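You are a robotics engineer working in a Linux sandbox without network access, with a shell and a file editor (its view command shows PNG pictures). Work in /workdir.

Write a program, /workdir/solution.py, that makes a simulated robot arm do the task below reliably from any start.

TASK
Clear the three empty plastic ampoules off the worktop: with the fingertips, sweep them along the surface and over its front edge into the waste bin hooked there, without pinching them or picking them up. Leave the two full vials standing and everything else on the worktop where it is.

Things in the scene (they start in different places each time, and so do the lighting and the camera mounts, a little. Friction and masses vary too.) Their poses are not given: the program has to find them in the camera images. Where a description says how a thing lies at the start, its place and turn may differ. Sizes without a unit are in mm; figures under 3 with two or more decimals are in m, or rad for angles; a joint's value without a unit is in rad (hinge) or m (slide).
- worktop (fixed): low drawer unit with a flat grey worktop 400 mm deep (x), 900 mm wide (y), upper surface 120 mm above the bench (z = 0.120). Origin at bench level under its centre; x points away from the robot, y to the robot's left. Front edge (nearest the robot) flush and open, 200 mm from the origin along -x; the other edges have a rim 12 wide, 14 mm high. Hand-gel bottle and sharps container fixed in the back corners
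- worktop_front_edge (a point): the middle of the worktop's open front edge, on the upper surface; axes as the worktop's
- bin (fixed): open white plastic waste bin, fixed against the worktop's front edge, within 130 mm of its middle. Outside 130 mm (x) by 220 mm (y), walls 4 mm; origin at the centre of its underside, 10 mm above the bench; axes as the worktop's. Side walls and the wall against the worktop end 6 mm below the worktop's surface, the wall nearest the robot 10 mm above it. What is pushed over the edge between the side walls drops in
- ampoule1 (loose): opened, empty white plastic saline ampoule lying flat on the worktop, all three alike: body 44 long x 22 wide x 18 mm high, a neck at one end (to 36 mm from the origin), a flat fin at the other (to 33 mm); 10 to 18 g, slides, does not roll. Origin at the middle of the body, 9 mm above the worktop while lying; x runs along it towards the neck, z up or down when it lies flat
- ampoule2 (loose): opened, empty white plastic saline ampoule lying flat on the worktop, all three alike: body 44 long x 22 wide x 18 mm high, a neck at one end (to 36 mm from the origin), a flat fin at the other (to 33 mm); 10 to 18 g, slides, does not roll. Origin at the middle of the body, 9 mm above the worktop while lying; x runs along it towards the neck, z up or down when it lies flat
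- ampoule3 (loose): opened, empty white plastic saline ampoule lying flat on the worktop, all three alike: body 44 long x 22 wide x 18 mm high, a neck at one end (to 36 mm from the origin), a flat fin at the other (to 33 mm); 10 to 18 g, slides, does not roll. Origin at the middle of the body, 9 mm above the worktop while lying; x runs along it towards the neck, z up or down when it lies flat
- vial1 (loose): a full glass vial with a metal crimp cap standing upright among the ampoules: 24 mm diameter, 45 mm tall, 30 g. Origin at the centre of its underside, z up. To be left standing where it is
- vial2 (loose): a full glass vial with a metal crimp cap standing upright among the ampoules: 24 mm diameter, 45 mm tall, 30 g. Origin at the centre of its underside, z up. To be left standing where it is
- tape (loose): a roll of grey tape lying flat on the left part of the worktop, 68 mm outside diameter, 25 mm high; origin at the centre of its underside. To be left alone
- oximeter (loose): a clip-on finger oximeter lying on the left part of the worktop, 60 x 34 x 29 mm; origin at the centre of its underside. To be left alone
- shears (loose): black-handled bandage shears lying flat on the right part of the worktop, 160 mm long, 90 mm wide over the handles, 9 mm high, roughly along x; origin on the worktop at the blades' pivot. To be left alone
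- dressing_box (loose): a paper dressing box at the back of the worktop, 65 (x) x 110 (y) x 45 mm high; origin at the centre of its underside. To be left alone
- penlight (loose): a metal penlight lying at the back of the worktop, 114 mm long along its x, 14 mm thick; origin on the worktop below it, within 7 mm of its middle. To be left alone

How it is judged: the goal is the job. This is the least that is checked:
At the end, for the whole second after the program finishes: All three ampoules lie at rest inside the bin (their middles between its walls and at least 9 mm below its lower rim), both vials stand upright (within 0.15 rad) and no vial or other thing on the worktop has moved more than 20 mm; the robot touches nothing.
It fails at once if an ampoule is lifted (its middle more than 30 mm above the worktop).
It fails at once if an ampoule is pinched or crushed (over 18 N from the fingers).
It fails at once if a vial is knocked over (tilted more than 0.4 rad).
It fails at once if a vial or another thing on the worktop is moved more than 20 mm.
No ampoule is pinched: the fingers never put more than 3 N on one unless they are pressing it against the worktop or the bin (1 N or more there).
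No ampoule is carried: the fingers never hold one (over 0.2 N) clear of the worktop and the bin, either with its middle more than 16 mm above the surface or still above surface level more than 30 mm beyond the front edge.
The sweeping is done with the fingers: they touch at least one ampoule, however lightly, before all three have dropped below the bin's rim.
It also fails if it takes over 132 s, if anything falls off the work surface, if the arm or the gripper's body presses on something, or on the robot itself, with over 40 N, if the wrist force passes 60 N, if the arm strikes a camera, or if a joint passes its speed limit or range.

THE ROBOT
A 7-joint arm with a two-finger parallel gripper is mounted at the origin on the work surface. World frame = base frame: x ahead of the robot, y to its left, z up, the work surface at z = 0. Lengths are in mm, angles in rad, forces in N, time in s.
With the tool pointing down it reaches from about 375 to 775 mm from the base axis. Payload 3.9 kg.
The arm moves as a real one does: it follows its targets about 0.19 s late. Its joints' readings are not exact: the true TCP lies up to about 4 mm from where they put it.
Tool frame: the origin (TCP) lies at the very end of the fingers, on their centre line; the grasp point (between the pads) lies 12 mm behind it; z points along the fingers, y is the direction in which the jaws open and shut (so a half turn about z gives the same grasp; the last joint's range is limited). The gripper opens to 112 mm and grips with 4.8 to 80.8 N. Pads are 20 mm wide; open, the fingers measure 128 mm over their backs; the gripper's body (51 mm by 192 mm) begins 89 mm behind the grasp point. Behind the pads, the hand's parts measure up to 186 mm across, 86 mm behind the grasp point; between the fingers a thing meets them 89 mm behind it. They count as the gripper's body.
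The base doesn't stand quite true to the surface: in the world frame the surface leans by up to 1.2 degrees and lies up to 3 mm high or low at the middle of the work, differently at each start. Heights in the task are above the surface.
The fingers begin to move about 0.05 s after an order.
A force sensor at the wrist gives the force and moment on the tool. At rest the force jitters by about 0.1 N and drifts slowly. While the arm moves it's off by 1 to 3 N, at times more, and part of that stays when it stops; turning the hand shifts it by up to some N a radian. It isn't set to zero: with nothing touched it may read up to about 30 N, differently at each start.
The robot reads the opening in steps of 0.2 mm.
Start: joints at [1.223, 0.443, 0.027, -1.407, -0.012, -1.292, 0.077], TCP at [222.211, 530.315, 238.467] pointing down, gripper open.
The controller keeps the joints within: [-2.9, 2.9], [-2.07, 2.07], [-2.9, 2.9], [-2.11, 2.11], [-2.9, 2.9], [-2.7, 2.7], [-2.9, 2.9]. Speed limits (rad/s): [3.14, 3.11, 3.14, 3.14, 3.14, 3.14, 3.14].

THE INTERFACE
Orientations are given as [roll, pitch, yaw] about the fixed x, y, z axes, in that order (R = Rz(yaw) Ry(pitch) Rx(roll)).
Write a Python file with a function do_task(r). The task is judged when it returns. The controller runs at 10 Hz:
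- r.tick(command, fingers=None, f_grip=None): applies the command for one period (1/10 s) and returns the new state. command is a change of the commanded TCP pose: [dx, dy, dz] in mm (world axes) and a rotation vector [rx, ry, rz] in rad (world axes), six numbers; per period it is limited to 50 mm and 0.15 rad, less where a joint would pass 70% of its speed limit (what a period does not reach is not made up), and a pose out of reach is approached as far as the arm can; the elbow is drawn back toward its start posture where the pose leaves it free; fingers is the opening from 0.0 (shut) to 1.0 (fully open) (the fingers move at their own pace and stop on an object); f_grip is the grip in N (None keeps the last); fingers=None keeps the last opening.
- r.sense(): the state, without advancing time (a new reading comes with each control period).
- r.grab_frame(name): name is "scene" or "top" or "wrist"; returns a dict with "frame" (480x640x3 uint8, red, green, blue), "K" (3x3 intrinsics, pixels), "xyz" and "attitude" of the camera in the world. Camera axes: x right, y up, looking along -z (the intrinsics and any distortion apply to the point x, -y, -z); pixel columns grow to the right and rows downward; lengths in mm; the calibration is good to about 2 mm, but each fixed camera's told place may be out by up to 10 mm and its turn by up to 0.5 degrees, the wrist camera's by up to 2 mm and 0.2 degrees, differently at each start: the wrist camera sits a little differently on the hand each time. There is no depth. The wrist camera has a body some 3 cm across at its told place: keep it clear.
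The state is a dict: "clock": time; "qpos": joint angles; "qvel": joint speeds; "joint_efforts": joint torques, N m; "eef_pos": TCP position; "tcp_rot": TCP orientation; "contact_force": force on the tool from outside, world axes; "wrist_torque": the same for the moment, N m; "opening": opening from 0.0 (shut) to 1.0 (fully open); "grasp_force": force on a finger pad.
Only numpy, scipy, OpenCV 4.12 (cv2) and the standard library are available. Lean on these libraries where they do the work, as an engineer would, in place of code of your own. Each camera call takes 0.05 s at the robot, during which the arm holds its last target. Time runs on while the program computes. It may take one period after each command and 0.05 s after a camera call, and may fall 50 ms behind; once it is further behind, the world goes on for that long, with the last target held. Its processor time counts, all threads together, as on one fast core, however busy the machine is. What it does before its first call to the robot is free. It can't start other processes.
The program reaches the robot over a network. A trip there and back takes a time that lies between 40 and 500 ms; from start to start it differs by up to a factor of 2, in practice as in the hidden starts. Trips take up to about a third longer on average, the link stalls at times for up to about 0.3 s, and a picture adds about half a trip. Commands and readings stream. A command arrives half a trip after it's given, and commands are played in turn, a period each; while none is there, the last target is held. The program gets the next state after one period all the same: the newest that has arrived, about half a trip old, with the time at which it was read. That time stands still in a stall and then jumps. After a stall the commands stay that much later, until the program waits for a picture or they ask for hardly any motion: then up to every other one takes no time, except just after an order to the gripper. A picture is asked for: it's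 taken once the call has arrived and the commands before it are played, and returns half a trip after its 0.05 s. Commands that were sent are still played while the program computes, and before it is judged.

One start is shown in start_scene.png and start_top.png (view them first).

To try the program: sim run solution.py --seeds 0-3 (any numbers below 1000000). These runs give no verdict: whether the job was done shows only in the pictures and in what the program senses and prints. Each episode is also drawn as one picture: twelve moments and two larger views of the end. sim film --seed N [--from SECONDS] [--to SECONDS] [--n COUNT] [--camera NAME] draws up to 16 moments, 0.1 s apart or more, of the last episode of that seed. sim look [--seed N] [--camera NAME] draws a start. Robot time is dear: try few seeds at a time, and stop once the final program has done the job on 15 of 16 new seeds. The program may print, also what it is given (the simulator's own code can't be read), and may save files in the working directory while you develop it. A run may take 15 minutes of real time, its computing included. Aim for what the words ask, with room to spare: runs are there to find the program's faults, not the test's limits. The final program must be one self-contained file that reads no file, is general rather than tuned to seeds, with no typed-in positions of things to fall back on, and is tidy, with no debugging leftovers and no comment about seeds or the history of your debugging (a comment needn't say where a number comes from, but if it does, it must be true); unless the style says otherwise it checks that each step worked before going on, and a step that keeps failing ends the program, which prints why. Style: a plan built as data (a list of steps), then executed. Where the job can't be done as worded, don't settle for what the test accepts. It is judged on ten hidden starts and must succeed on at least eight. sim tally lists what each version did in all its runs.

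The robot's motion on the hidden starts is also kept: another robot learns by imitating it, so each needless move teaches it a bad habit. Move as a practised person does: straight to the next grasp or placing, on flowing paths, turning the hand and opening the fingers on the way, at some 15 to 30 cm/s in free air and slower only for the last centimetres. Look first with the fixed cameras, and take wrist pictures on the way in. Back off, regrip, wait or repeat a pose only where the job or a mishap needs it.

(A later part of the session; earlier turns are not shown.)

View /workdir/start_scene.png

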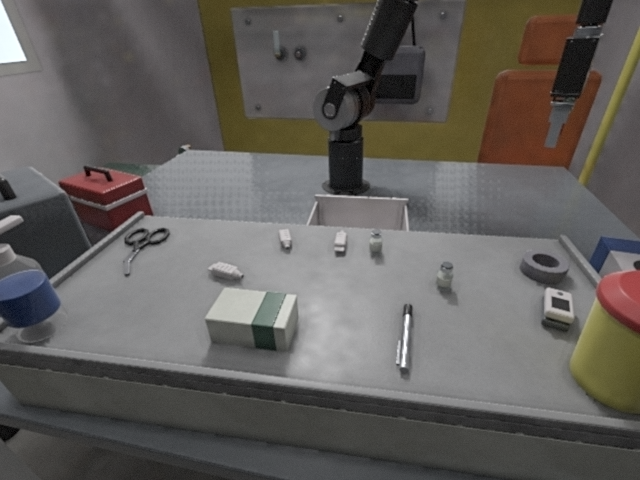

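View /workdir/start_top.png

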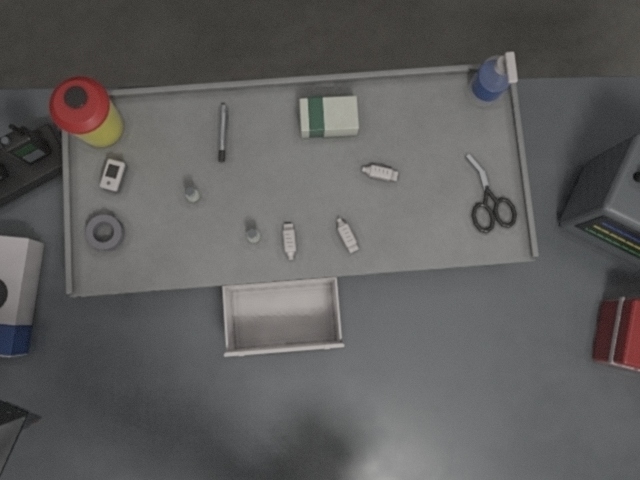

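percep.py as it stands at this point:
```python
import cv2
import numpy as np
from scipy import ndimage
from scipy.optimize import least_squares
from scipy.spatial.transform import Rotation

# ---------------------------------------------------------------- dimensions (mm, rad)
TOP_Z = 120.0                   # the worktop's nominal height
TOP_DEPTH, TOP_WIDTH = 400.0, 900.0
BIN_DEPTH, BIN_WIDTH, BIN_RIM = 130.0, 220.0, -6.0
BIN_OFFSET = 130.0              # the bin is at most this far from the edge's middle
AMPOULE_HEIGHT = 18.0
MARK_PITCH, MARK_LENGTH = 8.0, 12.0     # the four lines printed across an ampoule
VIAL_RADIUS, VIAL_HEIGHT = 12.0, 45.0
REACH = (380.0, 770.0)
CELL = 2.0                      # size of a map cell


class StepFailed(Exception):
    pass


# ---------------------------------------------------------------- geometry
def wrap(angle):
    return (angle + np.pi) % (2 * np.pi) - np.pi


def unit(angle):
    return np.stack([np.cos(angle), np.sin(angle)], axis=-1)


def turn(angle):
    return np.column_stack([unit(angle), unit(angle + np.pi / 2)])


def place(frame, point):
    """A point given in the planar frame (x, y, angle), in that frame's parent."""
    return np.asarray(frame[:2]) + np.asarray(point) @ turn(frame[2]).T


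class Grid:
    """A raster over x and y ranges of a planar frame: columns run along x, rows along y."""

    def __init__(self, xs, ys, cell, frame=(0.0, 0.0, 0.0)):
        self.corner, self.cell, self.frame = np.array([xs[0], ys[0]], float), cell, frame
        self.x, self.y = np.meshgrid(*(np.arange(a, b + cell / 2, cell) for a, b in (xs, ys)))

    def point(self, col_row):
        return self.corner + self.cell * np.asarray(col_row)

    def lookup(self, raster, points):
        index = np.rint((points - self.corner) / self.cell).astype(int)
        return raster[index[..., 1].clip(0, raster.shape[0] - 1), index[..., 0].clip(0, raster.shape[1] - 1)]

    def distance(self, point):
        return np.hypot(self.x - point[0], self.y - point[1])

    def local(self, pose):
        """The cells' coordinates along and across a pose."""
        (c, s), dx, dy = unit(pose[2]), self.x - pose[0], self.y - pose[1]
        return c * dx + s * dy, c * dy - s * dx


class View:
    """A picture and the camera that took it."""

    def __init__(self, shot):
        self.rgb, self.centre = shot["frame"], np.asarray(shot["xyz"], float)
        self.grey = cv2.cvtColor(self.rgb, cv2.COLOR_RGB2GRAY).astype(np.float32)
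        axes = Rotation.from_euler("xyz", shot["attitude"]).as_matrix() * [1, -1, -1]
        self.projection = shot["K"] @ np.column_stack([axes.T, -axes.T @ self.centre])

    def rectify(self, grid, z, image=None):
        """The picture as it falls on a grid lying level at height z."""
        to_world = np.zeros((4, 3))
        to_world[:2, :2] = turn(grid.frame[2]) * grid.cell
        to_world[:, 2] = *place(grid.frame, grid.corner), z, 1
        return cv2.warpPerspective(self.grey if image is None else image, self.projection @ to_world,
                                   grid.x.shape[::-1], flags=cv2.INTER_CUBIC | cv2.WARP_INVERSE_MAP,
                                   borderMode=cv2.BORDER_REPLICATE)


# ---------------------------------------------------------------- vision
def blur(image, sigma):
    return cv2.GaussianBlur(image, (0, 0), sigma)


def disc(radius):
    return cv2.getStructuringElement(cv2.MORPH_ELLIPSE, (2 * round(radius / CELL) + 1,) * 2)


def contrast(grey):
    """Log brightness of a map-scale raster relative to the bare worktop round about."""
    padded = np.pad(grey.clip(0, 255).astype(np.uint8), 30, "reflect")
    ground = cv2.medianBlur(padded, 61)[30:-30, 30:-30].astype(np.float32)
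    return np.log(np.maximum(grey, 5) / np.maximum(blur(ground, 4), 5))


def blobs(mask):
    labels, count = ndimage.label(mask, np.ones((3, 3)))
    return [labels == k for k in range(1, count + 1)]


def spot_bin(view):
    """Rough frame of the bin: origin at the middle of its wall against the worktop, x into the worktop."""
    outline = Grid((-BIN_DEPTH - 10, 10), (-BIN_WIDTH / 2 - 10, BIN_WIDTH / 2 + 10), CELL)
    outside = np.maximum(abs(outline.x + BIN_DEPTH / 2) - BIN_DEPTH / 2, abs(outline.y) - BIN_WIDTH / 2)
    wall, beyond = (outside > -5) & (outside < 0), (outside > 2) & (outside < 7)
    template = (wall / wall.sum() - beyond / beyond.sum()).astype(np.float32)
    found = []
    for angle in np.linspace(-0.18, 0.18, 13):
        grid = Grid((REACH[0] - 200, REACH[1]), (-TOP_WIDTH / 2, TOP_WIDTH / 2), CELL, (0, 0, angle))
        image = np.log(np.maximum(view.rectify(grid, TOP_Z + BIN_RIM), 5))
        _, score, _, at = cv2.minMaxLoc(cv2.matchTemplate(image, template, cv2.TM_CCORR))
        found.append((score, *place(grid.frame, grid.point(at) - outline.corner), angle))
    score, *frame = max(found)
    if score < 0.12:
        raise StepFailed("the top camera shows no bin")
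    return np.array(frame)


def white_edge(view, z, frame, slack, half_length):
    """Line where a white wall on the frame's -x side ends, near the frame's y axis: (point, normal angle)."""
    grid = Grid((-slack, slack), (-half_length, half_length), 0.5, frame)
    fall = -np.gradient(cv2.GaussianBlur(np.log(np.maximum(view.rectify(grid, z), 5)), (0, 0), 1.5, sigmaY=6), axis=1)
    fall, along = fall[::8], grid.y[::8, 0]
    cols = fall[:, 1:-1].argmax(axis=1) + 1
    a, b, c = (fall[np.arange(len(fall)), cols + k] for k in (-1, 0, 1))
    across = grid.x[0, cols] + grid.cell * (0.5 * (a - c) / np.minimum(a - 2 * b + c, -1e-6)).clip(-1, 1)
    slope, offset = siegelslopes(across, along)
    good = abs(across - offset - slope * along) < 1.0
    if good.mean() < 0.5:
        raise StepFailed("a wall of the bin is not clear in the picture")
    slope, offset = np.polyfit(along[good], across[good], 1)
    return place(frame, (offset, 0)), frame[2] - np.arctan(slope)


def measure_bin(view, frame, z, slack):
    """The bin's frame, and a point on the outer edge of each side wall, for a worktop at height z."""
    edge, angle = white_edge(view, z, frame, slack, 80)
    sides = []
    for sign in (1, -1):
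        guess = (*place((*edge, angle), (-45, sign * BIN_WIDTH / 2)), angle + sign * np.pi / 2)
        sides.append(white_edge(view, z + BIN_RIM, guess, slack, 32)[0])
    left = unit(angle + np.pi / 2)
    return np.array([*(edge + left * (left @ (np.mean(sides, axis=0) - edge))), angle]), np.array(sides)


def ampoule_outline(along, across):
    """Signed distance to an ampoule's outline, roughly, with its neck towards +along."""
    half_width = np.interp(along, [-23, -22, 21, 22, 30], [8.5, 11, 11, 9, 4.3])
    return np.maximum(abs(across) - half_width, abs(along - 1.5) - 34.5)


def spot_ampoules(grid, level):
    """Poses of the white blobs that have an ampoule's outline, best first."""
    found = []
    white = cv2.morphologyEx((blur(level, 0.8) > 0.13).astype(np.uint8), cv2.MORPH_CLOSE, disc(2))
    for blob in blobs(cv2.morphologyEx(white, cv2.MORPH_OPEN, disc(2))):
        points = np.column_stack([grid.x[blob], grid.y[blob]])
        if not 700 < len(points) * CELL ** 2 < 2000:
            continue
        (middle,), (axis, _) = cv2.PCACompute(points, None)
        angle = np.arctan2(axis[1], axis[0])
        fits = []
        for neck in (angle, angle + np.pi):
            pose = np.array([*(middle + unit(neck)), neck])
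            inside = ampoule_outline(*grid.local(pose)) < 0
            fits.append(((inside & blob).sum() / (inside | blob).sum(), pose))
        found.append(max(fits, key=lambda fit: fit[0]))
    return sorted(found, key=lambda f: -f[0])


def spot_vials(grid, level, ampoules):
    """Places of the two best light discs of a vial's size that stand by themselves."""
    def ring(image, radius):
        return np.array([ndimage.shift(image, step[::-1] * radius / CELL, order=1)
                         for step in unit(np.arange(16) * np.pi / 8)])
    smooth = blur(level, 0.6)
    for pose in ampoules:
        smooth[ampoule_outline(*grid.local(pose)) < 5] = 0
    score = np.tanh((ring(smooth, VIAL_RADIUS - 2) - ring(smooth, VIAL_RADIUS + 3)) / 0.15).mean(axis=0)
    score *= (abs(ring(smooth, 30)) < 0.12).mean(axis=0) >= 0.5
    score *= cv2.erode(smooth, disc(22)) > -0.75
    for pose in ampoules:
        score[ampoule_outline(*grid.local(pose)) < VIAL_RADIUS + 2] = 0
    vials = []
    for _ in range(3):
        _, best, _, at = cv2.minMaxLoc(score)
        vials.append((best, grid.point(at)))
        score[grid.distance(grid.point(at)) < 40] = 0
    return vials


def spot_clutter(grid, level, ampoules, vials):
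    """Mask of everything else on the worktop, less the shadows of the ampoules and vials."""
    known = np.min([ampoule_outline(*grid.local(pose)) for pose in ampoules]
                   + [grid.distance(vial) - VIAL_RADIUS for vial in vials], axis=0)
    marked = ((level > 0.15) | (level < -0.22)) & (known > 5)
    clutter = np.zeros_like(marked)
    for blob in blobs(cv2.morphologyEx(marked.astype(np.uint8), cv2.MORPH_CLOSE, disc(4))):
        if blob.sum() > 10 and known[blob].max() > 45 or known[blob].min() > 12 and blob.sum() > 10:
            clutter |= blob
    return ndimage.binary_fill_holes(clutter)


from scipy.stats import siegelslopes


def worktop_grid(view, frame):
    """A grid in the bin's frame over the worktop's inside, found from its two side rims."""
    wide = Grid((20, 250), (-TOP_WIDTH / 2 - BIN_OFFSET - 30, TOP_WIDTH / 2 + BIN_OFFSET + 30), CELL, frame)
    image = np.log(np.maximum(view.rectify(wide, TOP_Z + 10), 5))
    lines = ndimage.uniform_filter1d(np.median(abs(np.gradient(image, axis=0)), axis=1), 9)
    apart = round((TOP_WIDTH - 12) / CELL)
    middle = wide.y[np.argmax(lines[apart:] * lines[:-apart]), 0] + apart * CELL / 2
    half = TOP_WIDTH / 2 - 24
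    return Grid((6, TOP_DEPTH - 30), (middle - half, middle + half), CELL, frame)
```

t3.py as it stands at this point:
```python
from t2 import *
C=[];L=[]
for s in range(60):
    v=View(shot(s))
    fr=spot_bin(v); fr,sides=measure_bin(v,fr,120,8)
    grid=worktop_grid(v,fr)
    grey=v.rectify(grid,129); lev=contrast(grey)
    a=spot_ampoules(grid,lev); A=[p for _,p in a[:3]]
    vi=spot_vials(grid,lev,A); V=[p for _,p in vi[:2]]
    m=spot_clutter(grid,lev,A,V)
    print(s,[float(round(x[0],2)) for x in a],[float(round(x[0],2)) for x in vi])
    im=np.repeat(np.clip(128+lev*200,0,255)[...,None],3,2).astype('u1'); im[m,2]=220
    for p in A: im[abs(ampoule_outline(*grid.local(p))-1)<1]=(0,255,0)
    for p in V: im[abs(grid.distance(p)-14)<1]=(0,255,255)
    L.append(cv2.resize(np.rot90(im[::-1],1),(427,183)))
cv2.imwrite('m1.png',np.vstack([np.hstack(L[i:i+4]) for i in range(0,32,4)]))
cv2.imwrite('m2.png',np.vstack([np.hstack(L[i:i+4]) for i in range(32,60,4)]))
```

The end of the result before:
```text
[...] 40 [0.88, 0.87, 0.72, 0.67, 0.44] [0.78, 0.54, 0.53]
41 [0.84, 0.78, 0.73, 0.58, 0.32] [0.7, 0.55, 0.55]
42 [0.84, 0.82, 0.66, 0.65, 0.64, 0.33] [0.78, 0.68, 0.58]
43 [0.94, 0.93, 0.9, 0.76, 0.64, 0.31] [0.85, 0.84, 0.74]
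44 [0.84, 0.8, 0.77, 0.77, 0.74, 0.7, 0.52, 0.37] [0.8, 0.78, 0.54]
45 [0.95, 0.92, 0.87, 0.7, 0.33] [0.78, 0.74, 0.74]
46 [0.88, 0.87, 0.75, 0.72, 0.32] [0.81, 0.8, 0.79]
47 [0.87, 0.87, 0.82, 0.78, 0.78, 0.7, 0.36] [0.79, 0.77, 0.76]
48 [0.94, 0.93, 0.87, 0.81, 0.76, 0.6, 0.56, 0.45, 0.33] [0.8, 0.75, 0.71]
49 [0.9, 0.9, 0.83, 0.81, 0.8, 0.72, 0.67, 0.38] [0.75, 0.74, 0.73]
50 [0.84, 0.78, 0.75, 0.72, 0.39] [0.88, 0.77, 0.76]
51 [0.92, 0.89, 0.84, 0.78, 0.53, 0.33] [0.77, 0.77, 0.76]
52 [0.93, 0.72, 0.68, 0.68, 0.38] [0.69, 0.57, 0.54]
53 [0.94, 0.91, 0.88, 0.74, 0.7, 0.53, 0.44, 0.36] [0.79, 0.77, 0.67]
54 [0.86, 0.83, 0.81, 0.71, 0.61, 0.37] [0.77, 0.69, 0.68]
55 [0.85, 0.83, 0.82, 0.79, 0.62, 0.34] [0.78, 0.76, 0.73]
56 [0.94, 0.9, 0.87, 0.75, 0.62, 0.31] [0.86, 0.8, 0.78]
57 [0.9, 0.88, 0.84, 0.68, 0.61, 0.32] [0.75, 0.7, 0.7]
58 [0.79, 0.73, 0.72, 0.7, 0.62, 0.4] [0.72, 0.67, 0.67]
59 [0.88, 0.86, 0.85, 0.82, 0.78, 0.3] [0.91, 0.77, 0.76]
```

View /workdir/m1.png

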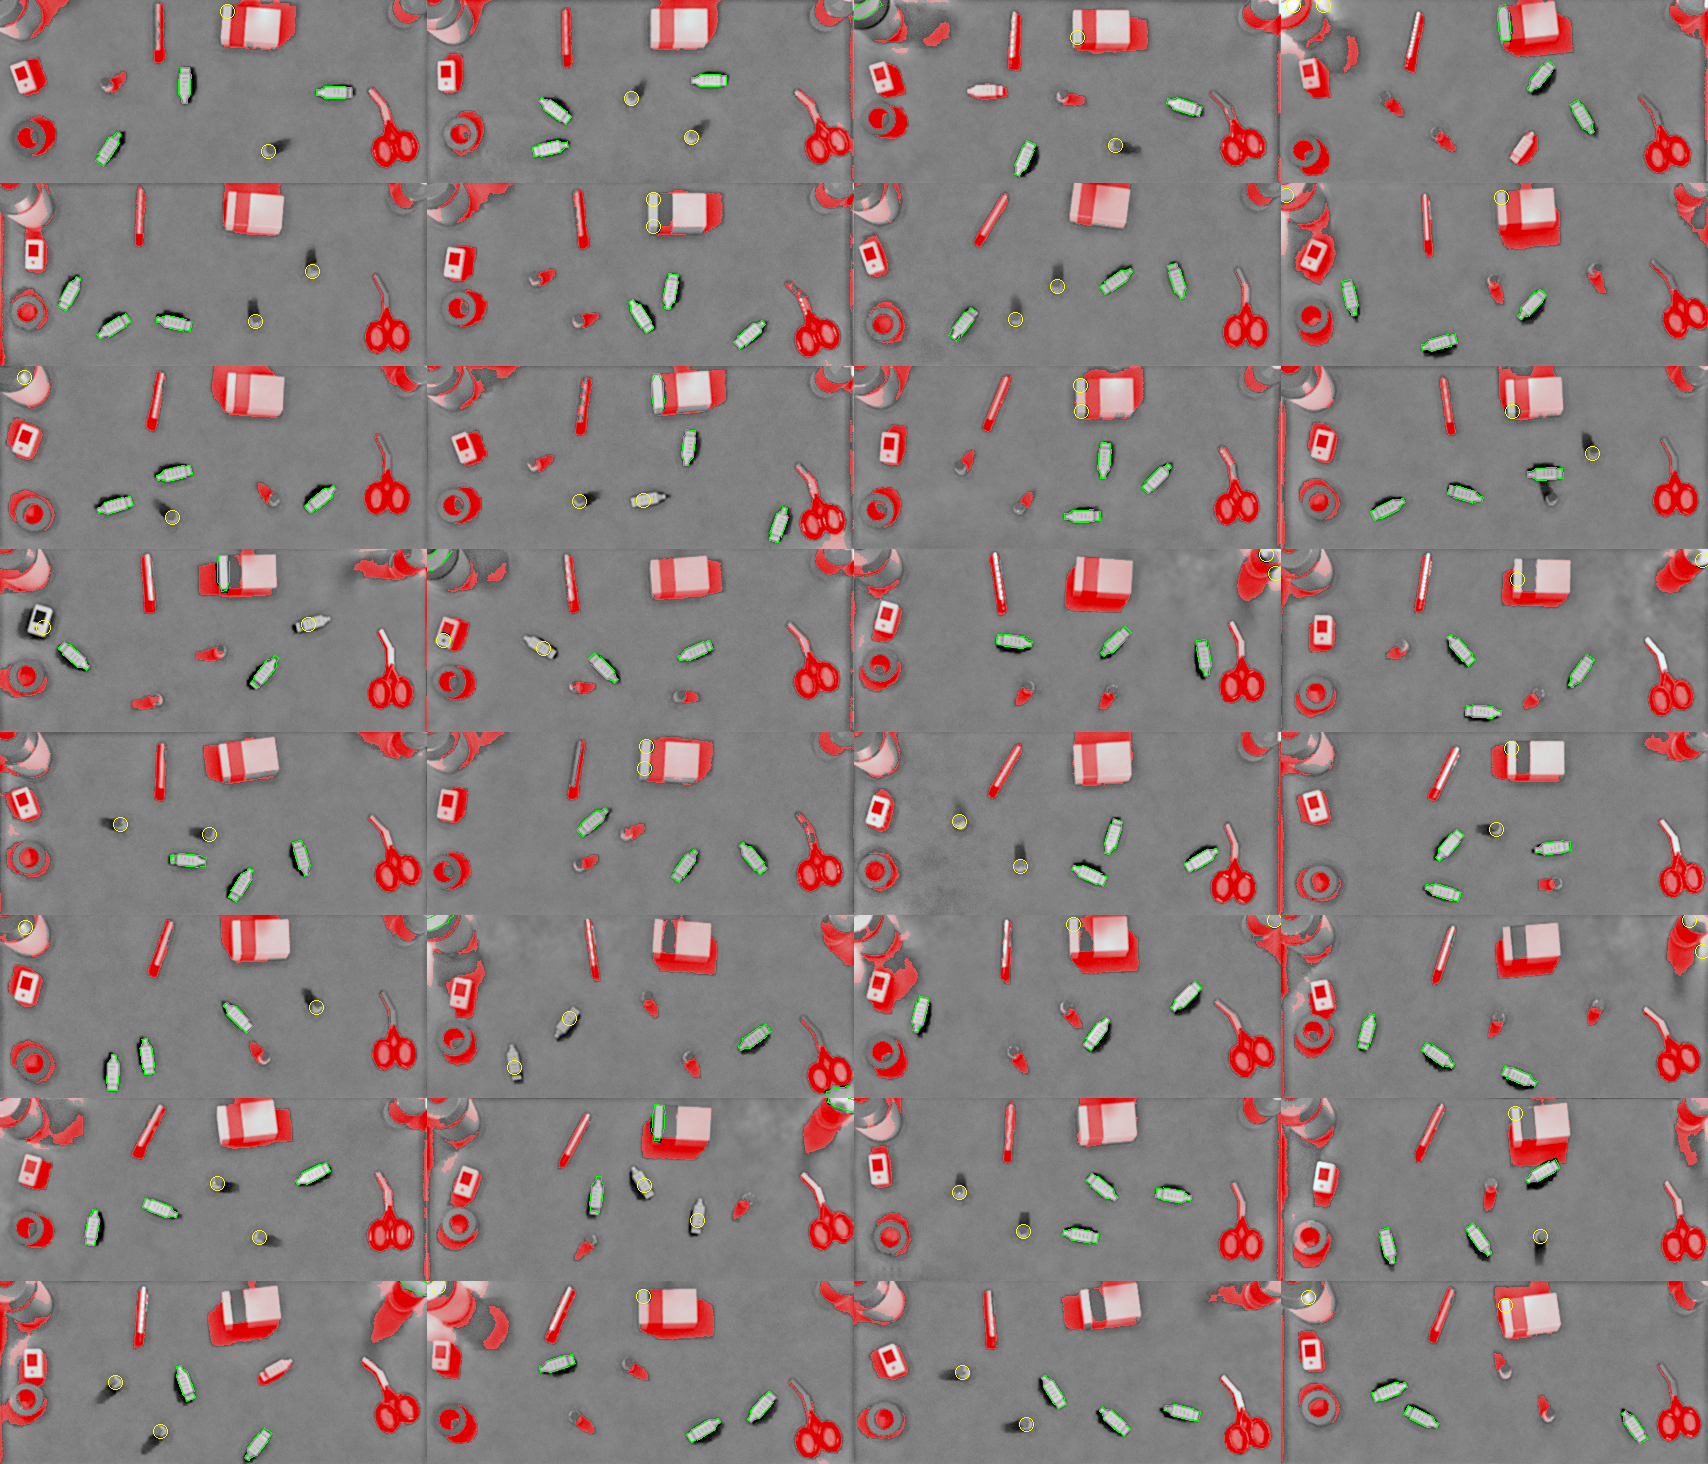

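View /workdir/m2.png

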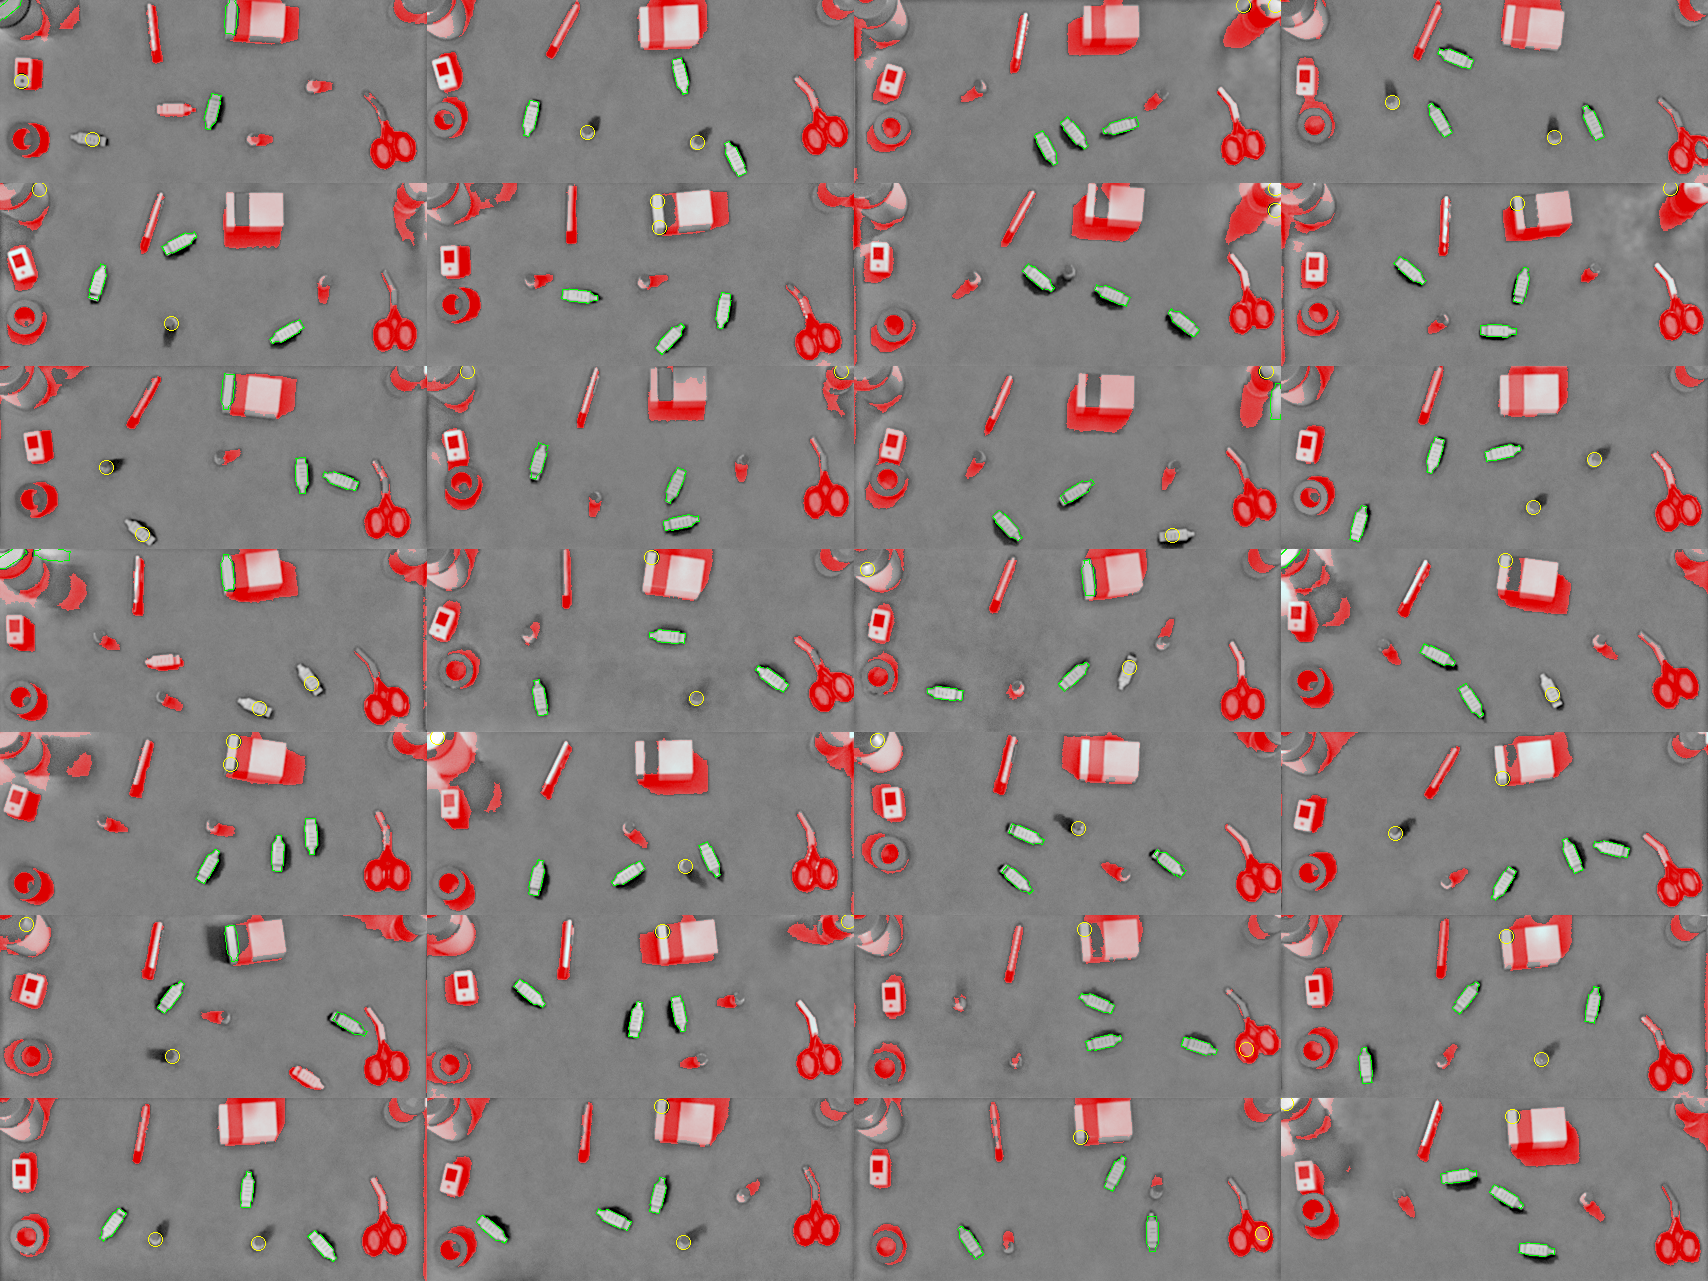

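```bash
cd /workdir; python3 - <<'E'
s=open('percep.py').read()
a=s.index('def spot_ampoules'); b=s.index('from scipy.stats')
s=s[:a]+'''def distance_to(mask):
    return cv2.distanceTransform((~mask).astype(np.uint8), cv2.DIST_L2, cv2.DIST_MASK_PRECISE) * CELL


def spot_colours(rgb):
    """Masks of the dressing box's green band, and of the tall red, yellow and blue containers."""
    hue, saturation, value = cv2.split(cv2.cvtColor(blur(rgb, 1), cv2.COLOR_RGB2HSV))
    coloured = (saturation > 75) & (value > 45)
    green = (hue > 50) & (hue < 95)
    return [ndimage.binary_opening(coloured & kind, iterations=2) for kind in (green, ~green)]


def spot_ampoules(grid, level, allowed):
    """Poses of the plain white blobs that have an ampoule's outline, best first."""
    found = []
    white = cv2.morphologyEx((blur(level, 0.8) > 0.12).astype(np.uint8), cv2.MORPH_CLOSE, disc(2))
    for blob in blobs(cv2.morphologyEx(white, cv2.MORPH_OPEN, disc(2))):
        points = np.column_stack([grid.x[blob], grid.y[blob]])
        if not 600 < len(points) * CELL ** 2 < 2000 or not grid.lookup(allowed, points.mean(axis=0)):
            continue
        (middle,), (axis, _) = cv2.PCACompute(points, None)
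        near, fits = grid.distance(middle) < 45, []
        for neck in np.arctan2(axis[1], axis[0]) + np.array([0, np.pi]):
            pose = np.array([*(middle + unit(neck)), neck])
            outline = ampoule_outline(*grid.local(pose))[near]
            if np.percentile(level[near][outline < -5], 10) > -0.05:
                fits.append((np.corrcoef((0.5 - outline / 4).clip(0, 1), level[near].clip(0, 0.25))[0, 1], pose))
        if fits:
            found.append(max(fits, key=lambda fit: fit[0]))
    return sorted(found, key=lambda f: -f[0])


def spot_vials(grid, level, allowed, from_ampoules):
    """Places of the two best light discs of a vial's size that stand by themselves."""
    smooth = np.where(from_ampoules < 5, 0, blur(level, 0.6))

    def ring(radius):
        return np.array([cv2.warpAffine(smooth, np.column_stack([np.eye(2), step * radius / CELL]), smooth.shape[::-1])
                         for step in unit(np.arange(16) * np.pi / 8)])

    score = np.tanh((ring(VIAL_RADIUS - 2) - ring(VIAL_RADIUS + 3)) / 0.15).mean(axis=0)
    white_area = cv2.filter2D((smooth > 0.12).astype(np.float32), -1, disc(34)) * CELL ** 2
    score *= (allowed & (from_ampoules > VIAL_RADIUS + 2) & (white_area < 520)
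              & ((abs(ring(30)) < 0.12).mean(axis=0) >= 0.5) & (cv2.erode(smooth, disc(26)) > -0.75))
    vials = []
    for _ in range(3):
        _, best, _, at = cv2.minMaxLoc(score)
        vials.append((best, grid.point(at)))
        score[grid.distance(grid.point(at)) < 40] = 0
    return vials


def spot_clutter(level, from_known):
    """Mask of everything else on the worktop, less the shadows of the ampoules and vials."""
    edges = np.hypot(*np.gradient(blur(level, 0.7))) > 0.05
    marked = ndimage.binary_closing(edges | (level > 0.15) | (level < -0.22), disc(4))
    clutter = np.zeros_like(marked)
    for blob in blobs(ndimage.binary_erosion(ndimage.binary_fill_holes(marked & (from_known > 7)))):
        if blob.sum() > 10 and (from_known[blob].min() > 14 or from_known[blob].max() > 45):
            clutter |= blob
    return clutter


'''+s[b:]
open('percep.py','w').write(s)
s=open('t3.py').read()
s=s.replace("a=spot_ampoules(grid,lev);","gr,tall=spot_colours(v.rectify(grid,129,v.rgb)); ok=(distance_to(gr)>30)&(distance_to(tall)>70)\n    a=spot_ampoules(grid,lev,ok);")
s=s.replace("vi=spot_vials(grid,lev,A)","fa=np.min([ampoule_outline(*grid.local(p)) for p in A],0); vi=spot_vials(grid,lev,ok,fa)")
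s=s.replace("m=spot_clutter(grid,lev,A,V)","m=spot_clutter(lev,np.min([fa]+[grid.distance(p)-12 for p in V],0))").replace("im[m,2]=220","im[m,2]=220; im[tall,0]=255")
open('t3.py','w').write(s)
E
python3 t3.py
```

View /workdir/m1.png

View /workdir/m2.png

```text
0 [0.97, 0.95, 0.94, 0.78] [0.75, 0.61, 0.37]
1 [0.97, 0.97, 0.97, 0.78] [0.93, 0.88, 0.5]
2 [0.97, 0.96, 0.89, 0.82] [0.8, 0.64, 0.45]
3 [0.95, 0.95, 0.94, 0.84] [0.34, 0.34, 0.33]
4 [0.96, 0.96, 0.96, 0.7] [0.8, 0.73, 0.69]
5 [0.98, 0.97, 0.97, 0.84] [0.66, 0.65, 0.47]
6 [0.96, 0.95, 0.94, 0.76] [0.73, 0.7, 0.43]
7 [0.95, 0.95, 0.92, 0.8] [0.42, 0.34, 0.34]
8 [0.97, 0.97, 0.95, 0.74] [0.83, 0.63, 0.37]
9 [0.97, 0.96, 0.94, 0.85, 0.81] [0.66, 0.55, 0.49]
10 [0.96, 0.95, 0.95, 0.8] [0.61, 0.59, 0.33]
11 [0.95, 0.94, 0.93, 0.71] [0.59, 0.47, 0.42]
12 [0.97, 0.87, 0.86, 0.73] [0.62, 0.47, 0.46]
13 [0.95, 0.95, 0.87, 0.85] [0.57, 0.51, 0.42]
14 [0.95, 0.93, 0.92, 0.74, 0.56] [0.42, 0.42, 0.37]
15 [0.97, 0.96, 0.94, 0.72, 0.69] [0.63, 0.53, 0.42]
16 [0.95, 0.94, 0.88, 0.74, 0.36] [0.71, 0.62, 0.45]
17 [0.97, 0.94, 0.94, 0.83] [0.58, 0.55, 0.48]
18 [0.98, 0.97, 0.96, 0.73] [0.85, 0.83, 0.41]
19 [0.97, 0.96, 0.95, 0.72] [0.63, 0.61, 0.56]
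20 [0.98, 0.97, 0.96, 0.73] [0.69, 0.62, 0.41]
21 [0.93, 0.89, 0.88, 0.85, 0.79] [0.43, 0.35, 0.34]
22 [0.98, 0.97, 0.95, 0.85] [0.58, 0.46, 0.34]
23 [0.96, 0.96, 0.93, 0.71, 0.51] [0.52, 0.42, 0.36]
24 [0.98, 0.97, 0.96, 0.87] [0.83, 0.79, 0.45]
25 [0.91, 0.87, 0.86, 0.72, 0.7] [0.54, 0.46, 0.44]
26 [0.97, 0.97, 0.97, 0.79] [0.8, 0.79, 0.35]
27 [0.96, 0.96, 0.95, 0.74] [0.65, 0.56, 0.51]
28 [0.95, 0.95, 0.85, 0.72, 0.57] [0.81, 0.76, 0.44]
29 [0.98, 0.97, 0.94, 0.82] [0.43, 0.41, 0.35]
30 [0.97, 0.97, 0.95, 0.76, 0.68] [0.85, 0.83, 0.52]
31 [0.98, 0.96, 0.95, 0.72] [0.74, 0.71, 0.58]
32 [0.93, 0.89, 0.84, 0.83] [0.7, 0.69, 0.34]
33 [0.98, 0.97, 0.97, 0.79] [0.82, 0.78, 0.49]
34 [0.95, 0.95, 0.92, 0.7, 0.68] [0.56, 0.5, 0.4]
35 [0.98, 0.97, 0.96, 0.84, 0.74] [0.78, 0.77, 0.5]
36 [0.97, 0.95, 0.92, 0.75] [0.71, 0.59, 0.45]
37 [0.98, 0.97, 0.97] [0.73, 0.44, 0.37]
38 [0.97, 0.94, 0.94, 0.75, 0.64] [0.67, 0.42, 0.42]
39 [0.96, 0.96, 0.93, 0.7, 0.66] [0.5, 0.46, 0.44]
40 [0.96, 0.96, 0.86, 0.77] [0.54, 0.52, 0.37]
41 [0.95, 0.94, 0.88, 0.74] [0.65, 0.48, 0.35]
42 [0.95, 0.92, 0.87, 0.86, 0.75, 0.68] [0.46, 0.4, 0.34]
43 [0.98, 0.97, 0.96, 0.79] [0.85, 0.84, 0.38]
44 [0.89, 0.89, 0.88, 0.87, 0.79] [0.41, 0.37, 0.35]
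45 [0.97, 0.97, 0.96, 0.74] [0.78, 0.73, 0.4]
46 [0.96, 0.95, 0.89, 0.8] [0.79, 0.7, 0.36]
47 [0.96, 0.96, 0.89, 0.81] [0.73, 0.53, 0.36]
48 [0.97, 0.96, 0.96, 0.8] [0.67, 0.39, 0.37]
49 [0.97, 0.96, 0.92, 0.81] [0.74, 0.6, 0.42]
50 [0.92, 0.9, 0.88, 0.76] [0.77, 0.72, 0.37]
51 [0.97, 0.96, 0.94, 0.8] [0.77, 0.71, 0.36]
52 [0.96, 0.86, 0.85, 0.75] [0.69, 0.54, 0.42]
53 [0.98, 0.97, 0.96, 0.76, 0.59] [0.64, 0.46, 0.45]
54 [0.95, 0.95, 0.94, 0.77] [0.58, 0.48, 0.46]
55 [0.96, 0.94, 0.91, 0.85, 0.77] [0.76, 0.7, 0.39]
56 [0.98, 0.97, 0.93, 0.79] [0.86, 0.81, 0.37]
57 [0.96, 0.96, 0.93, 0.75] [0.75, 0.7, 0.36]
58 [0.95, 0.91, 0.9, 0.75] [0.59, 0.5, 0.41]
59 [0.96, 0.96, 0.95, 0.84] [0.76, 0.39, 0.37]
```

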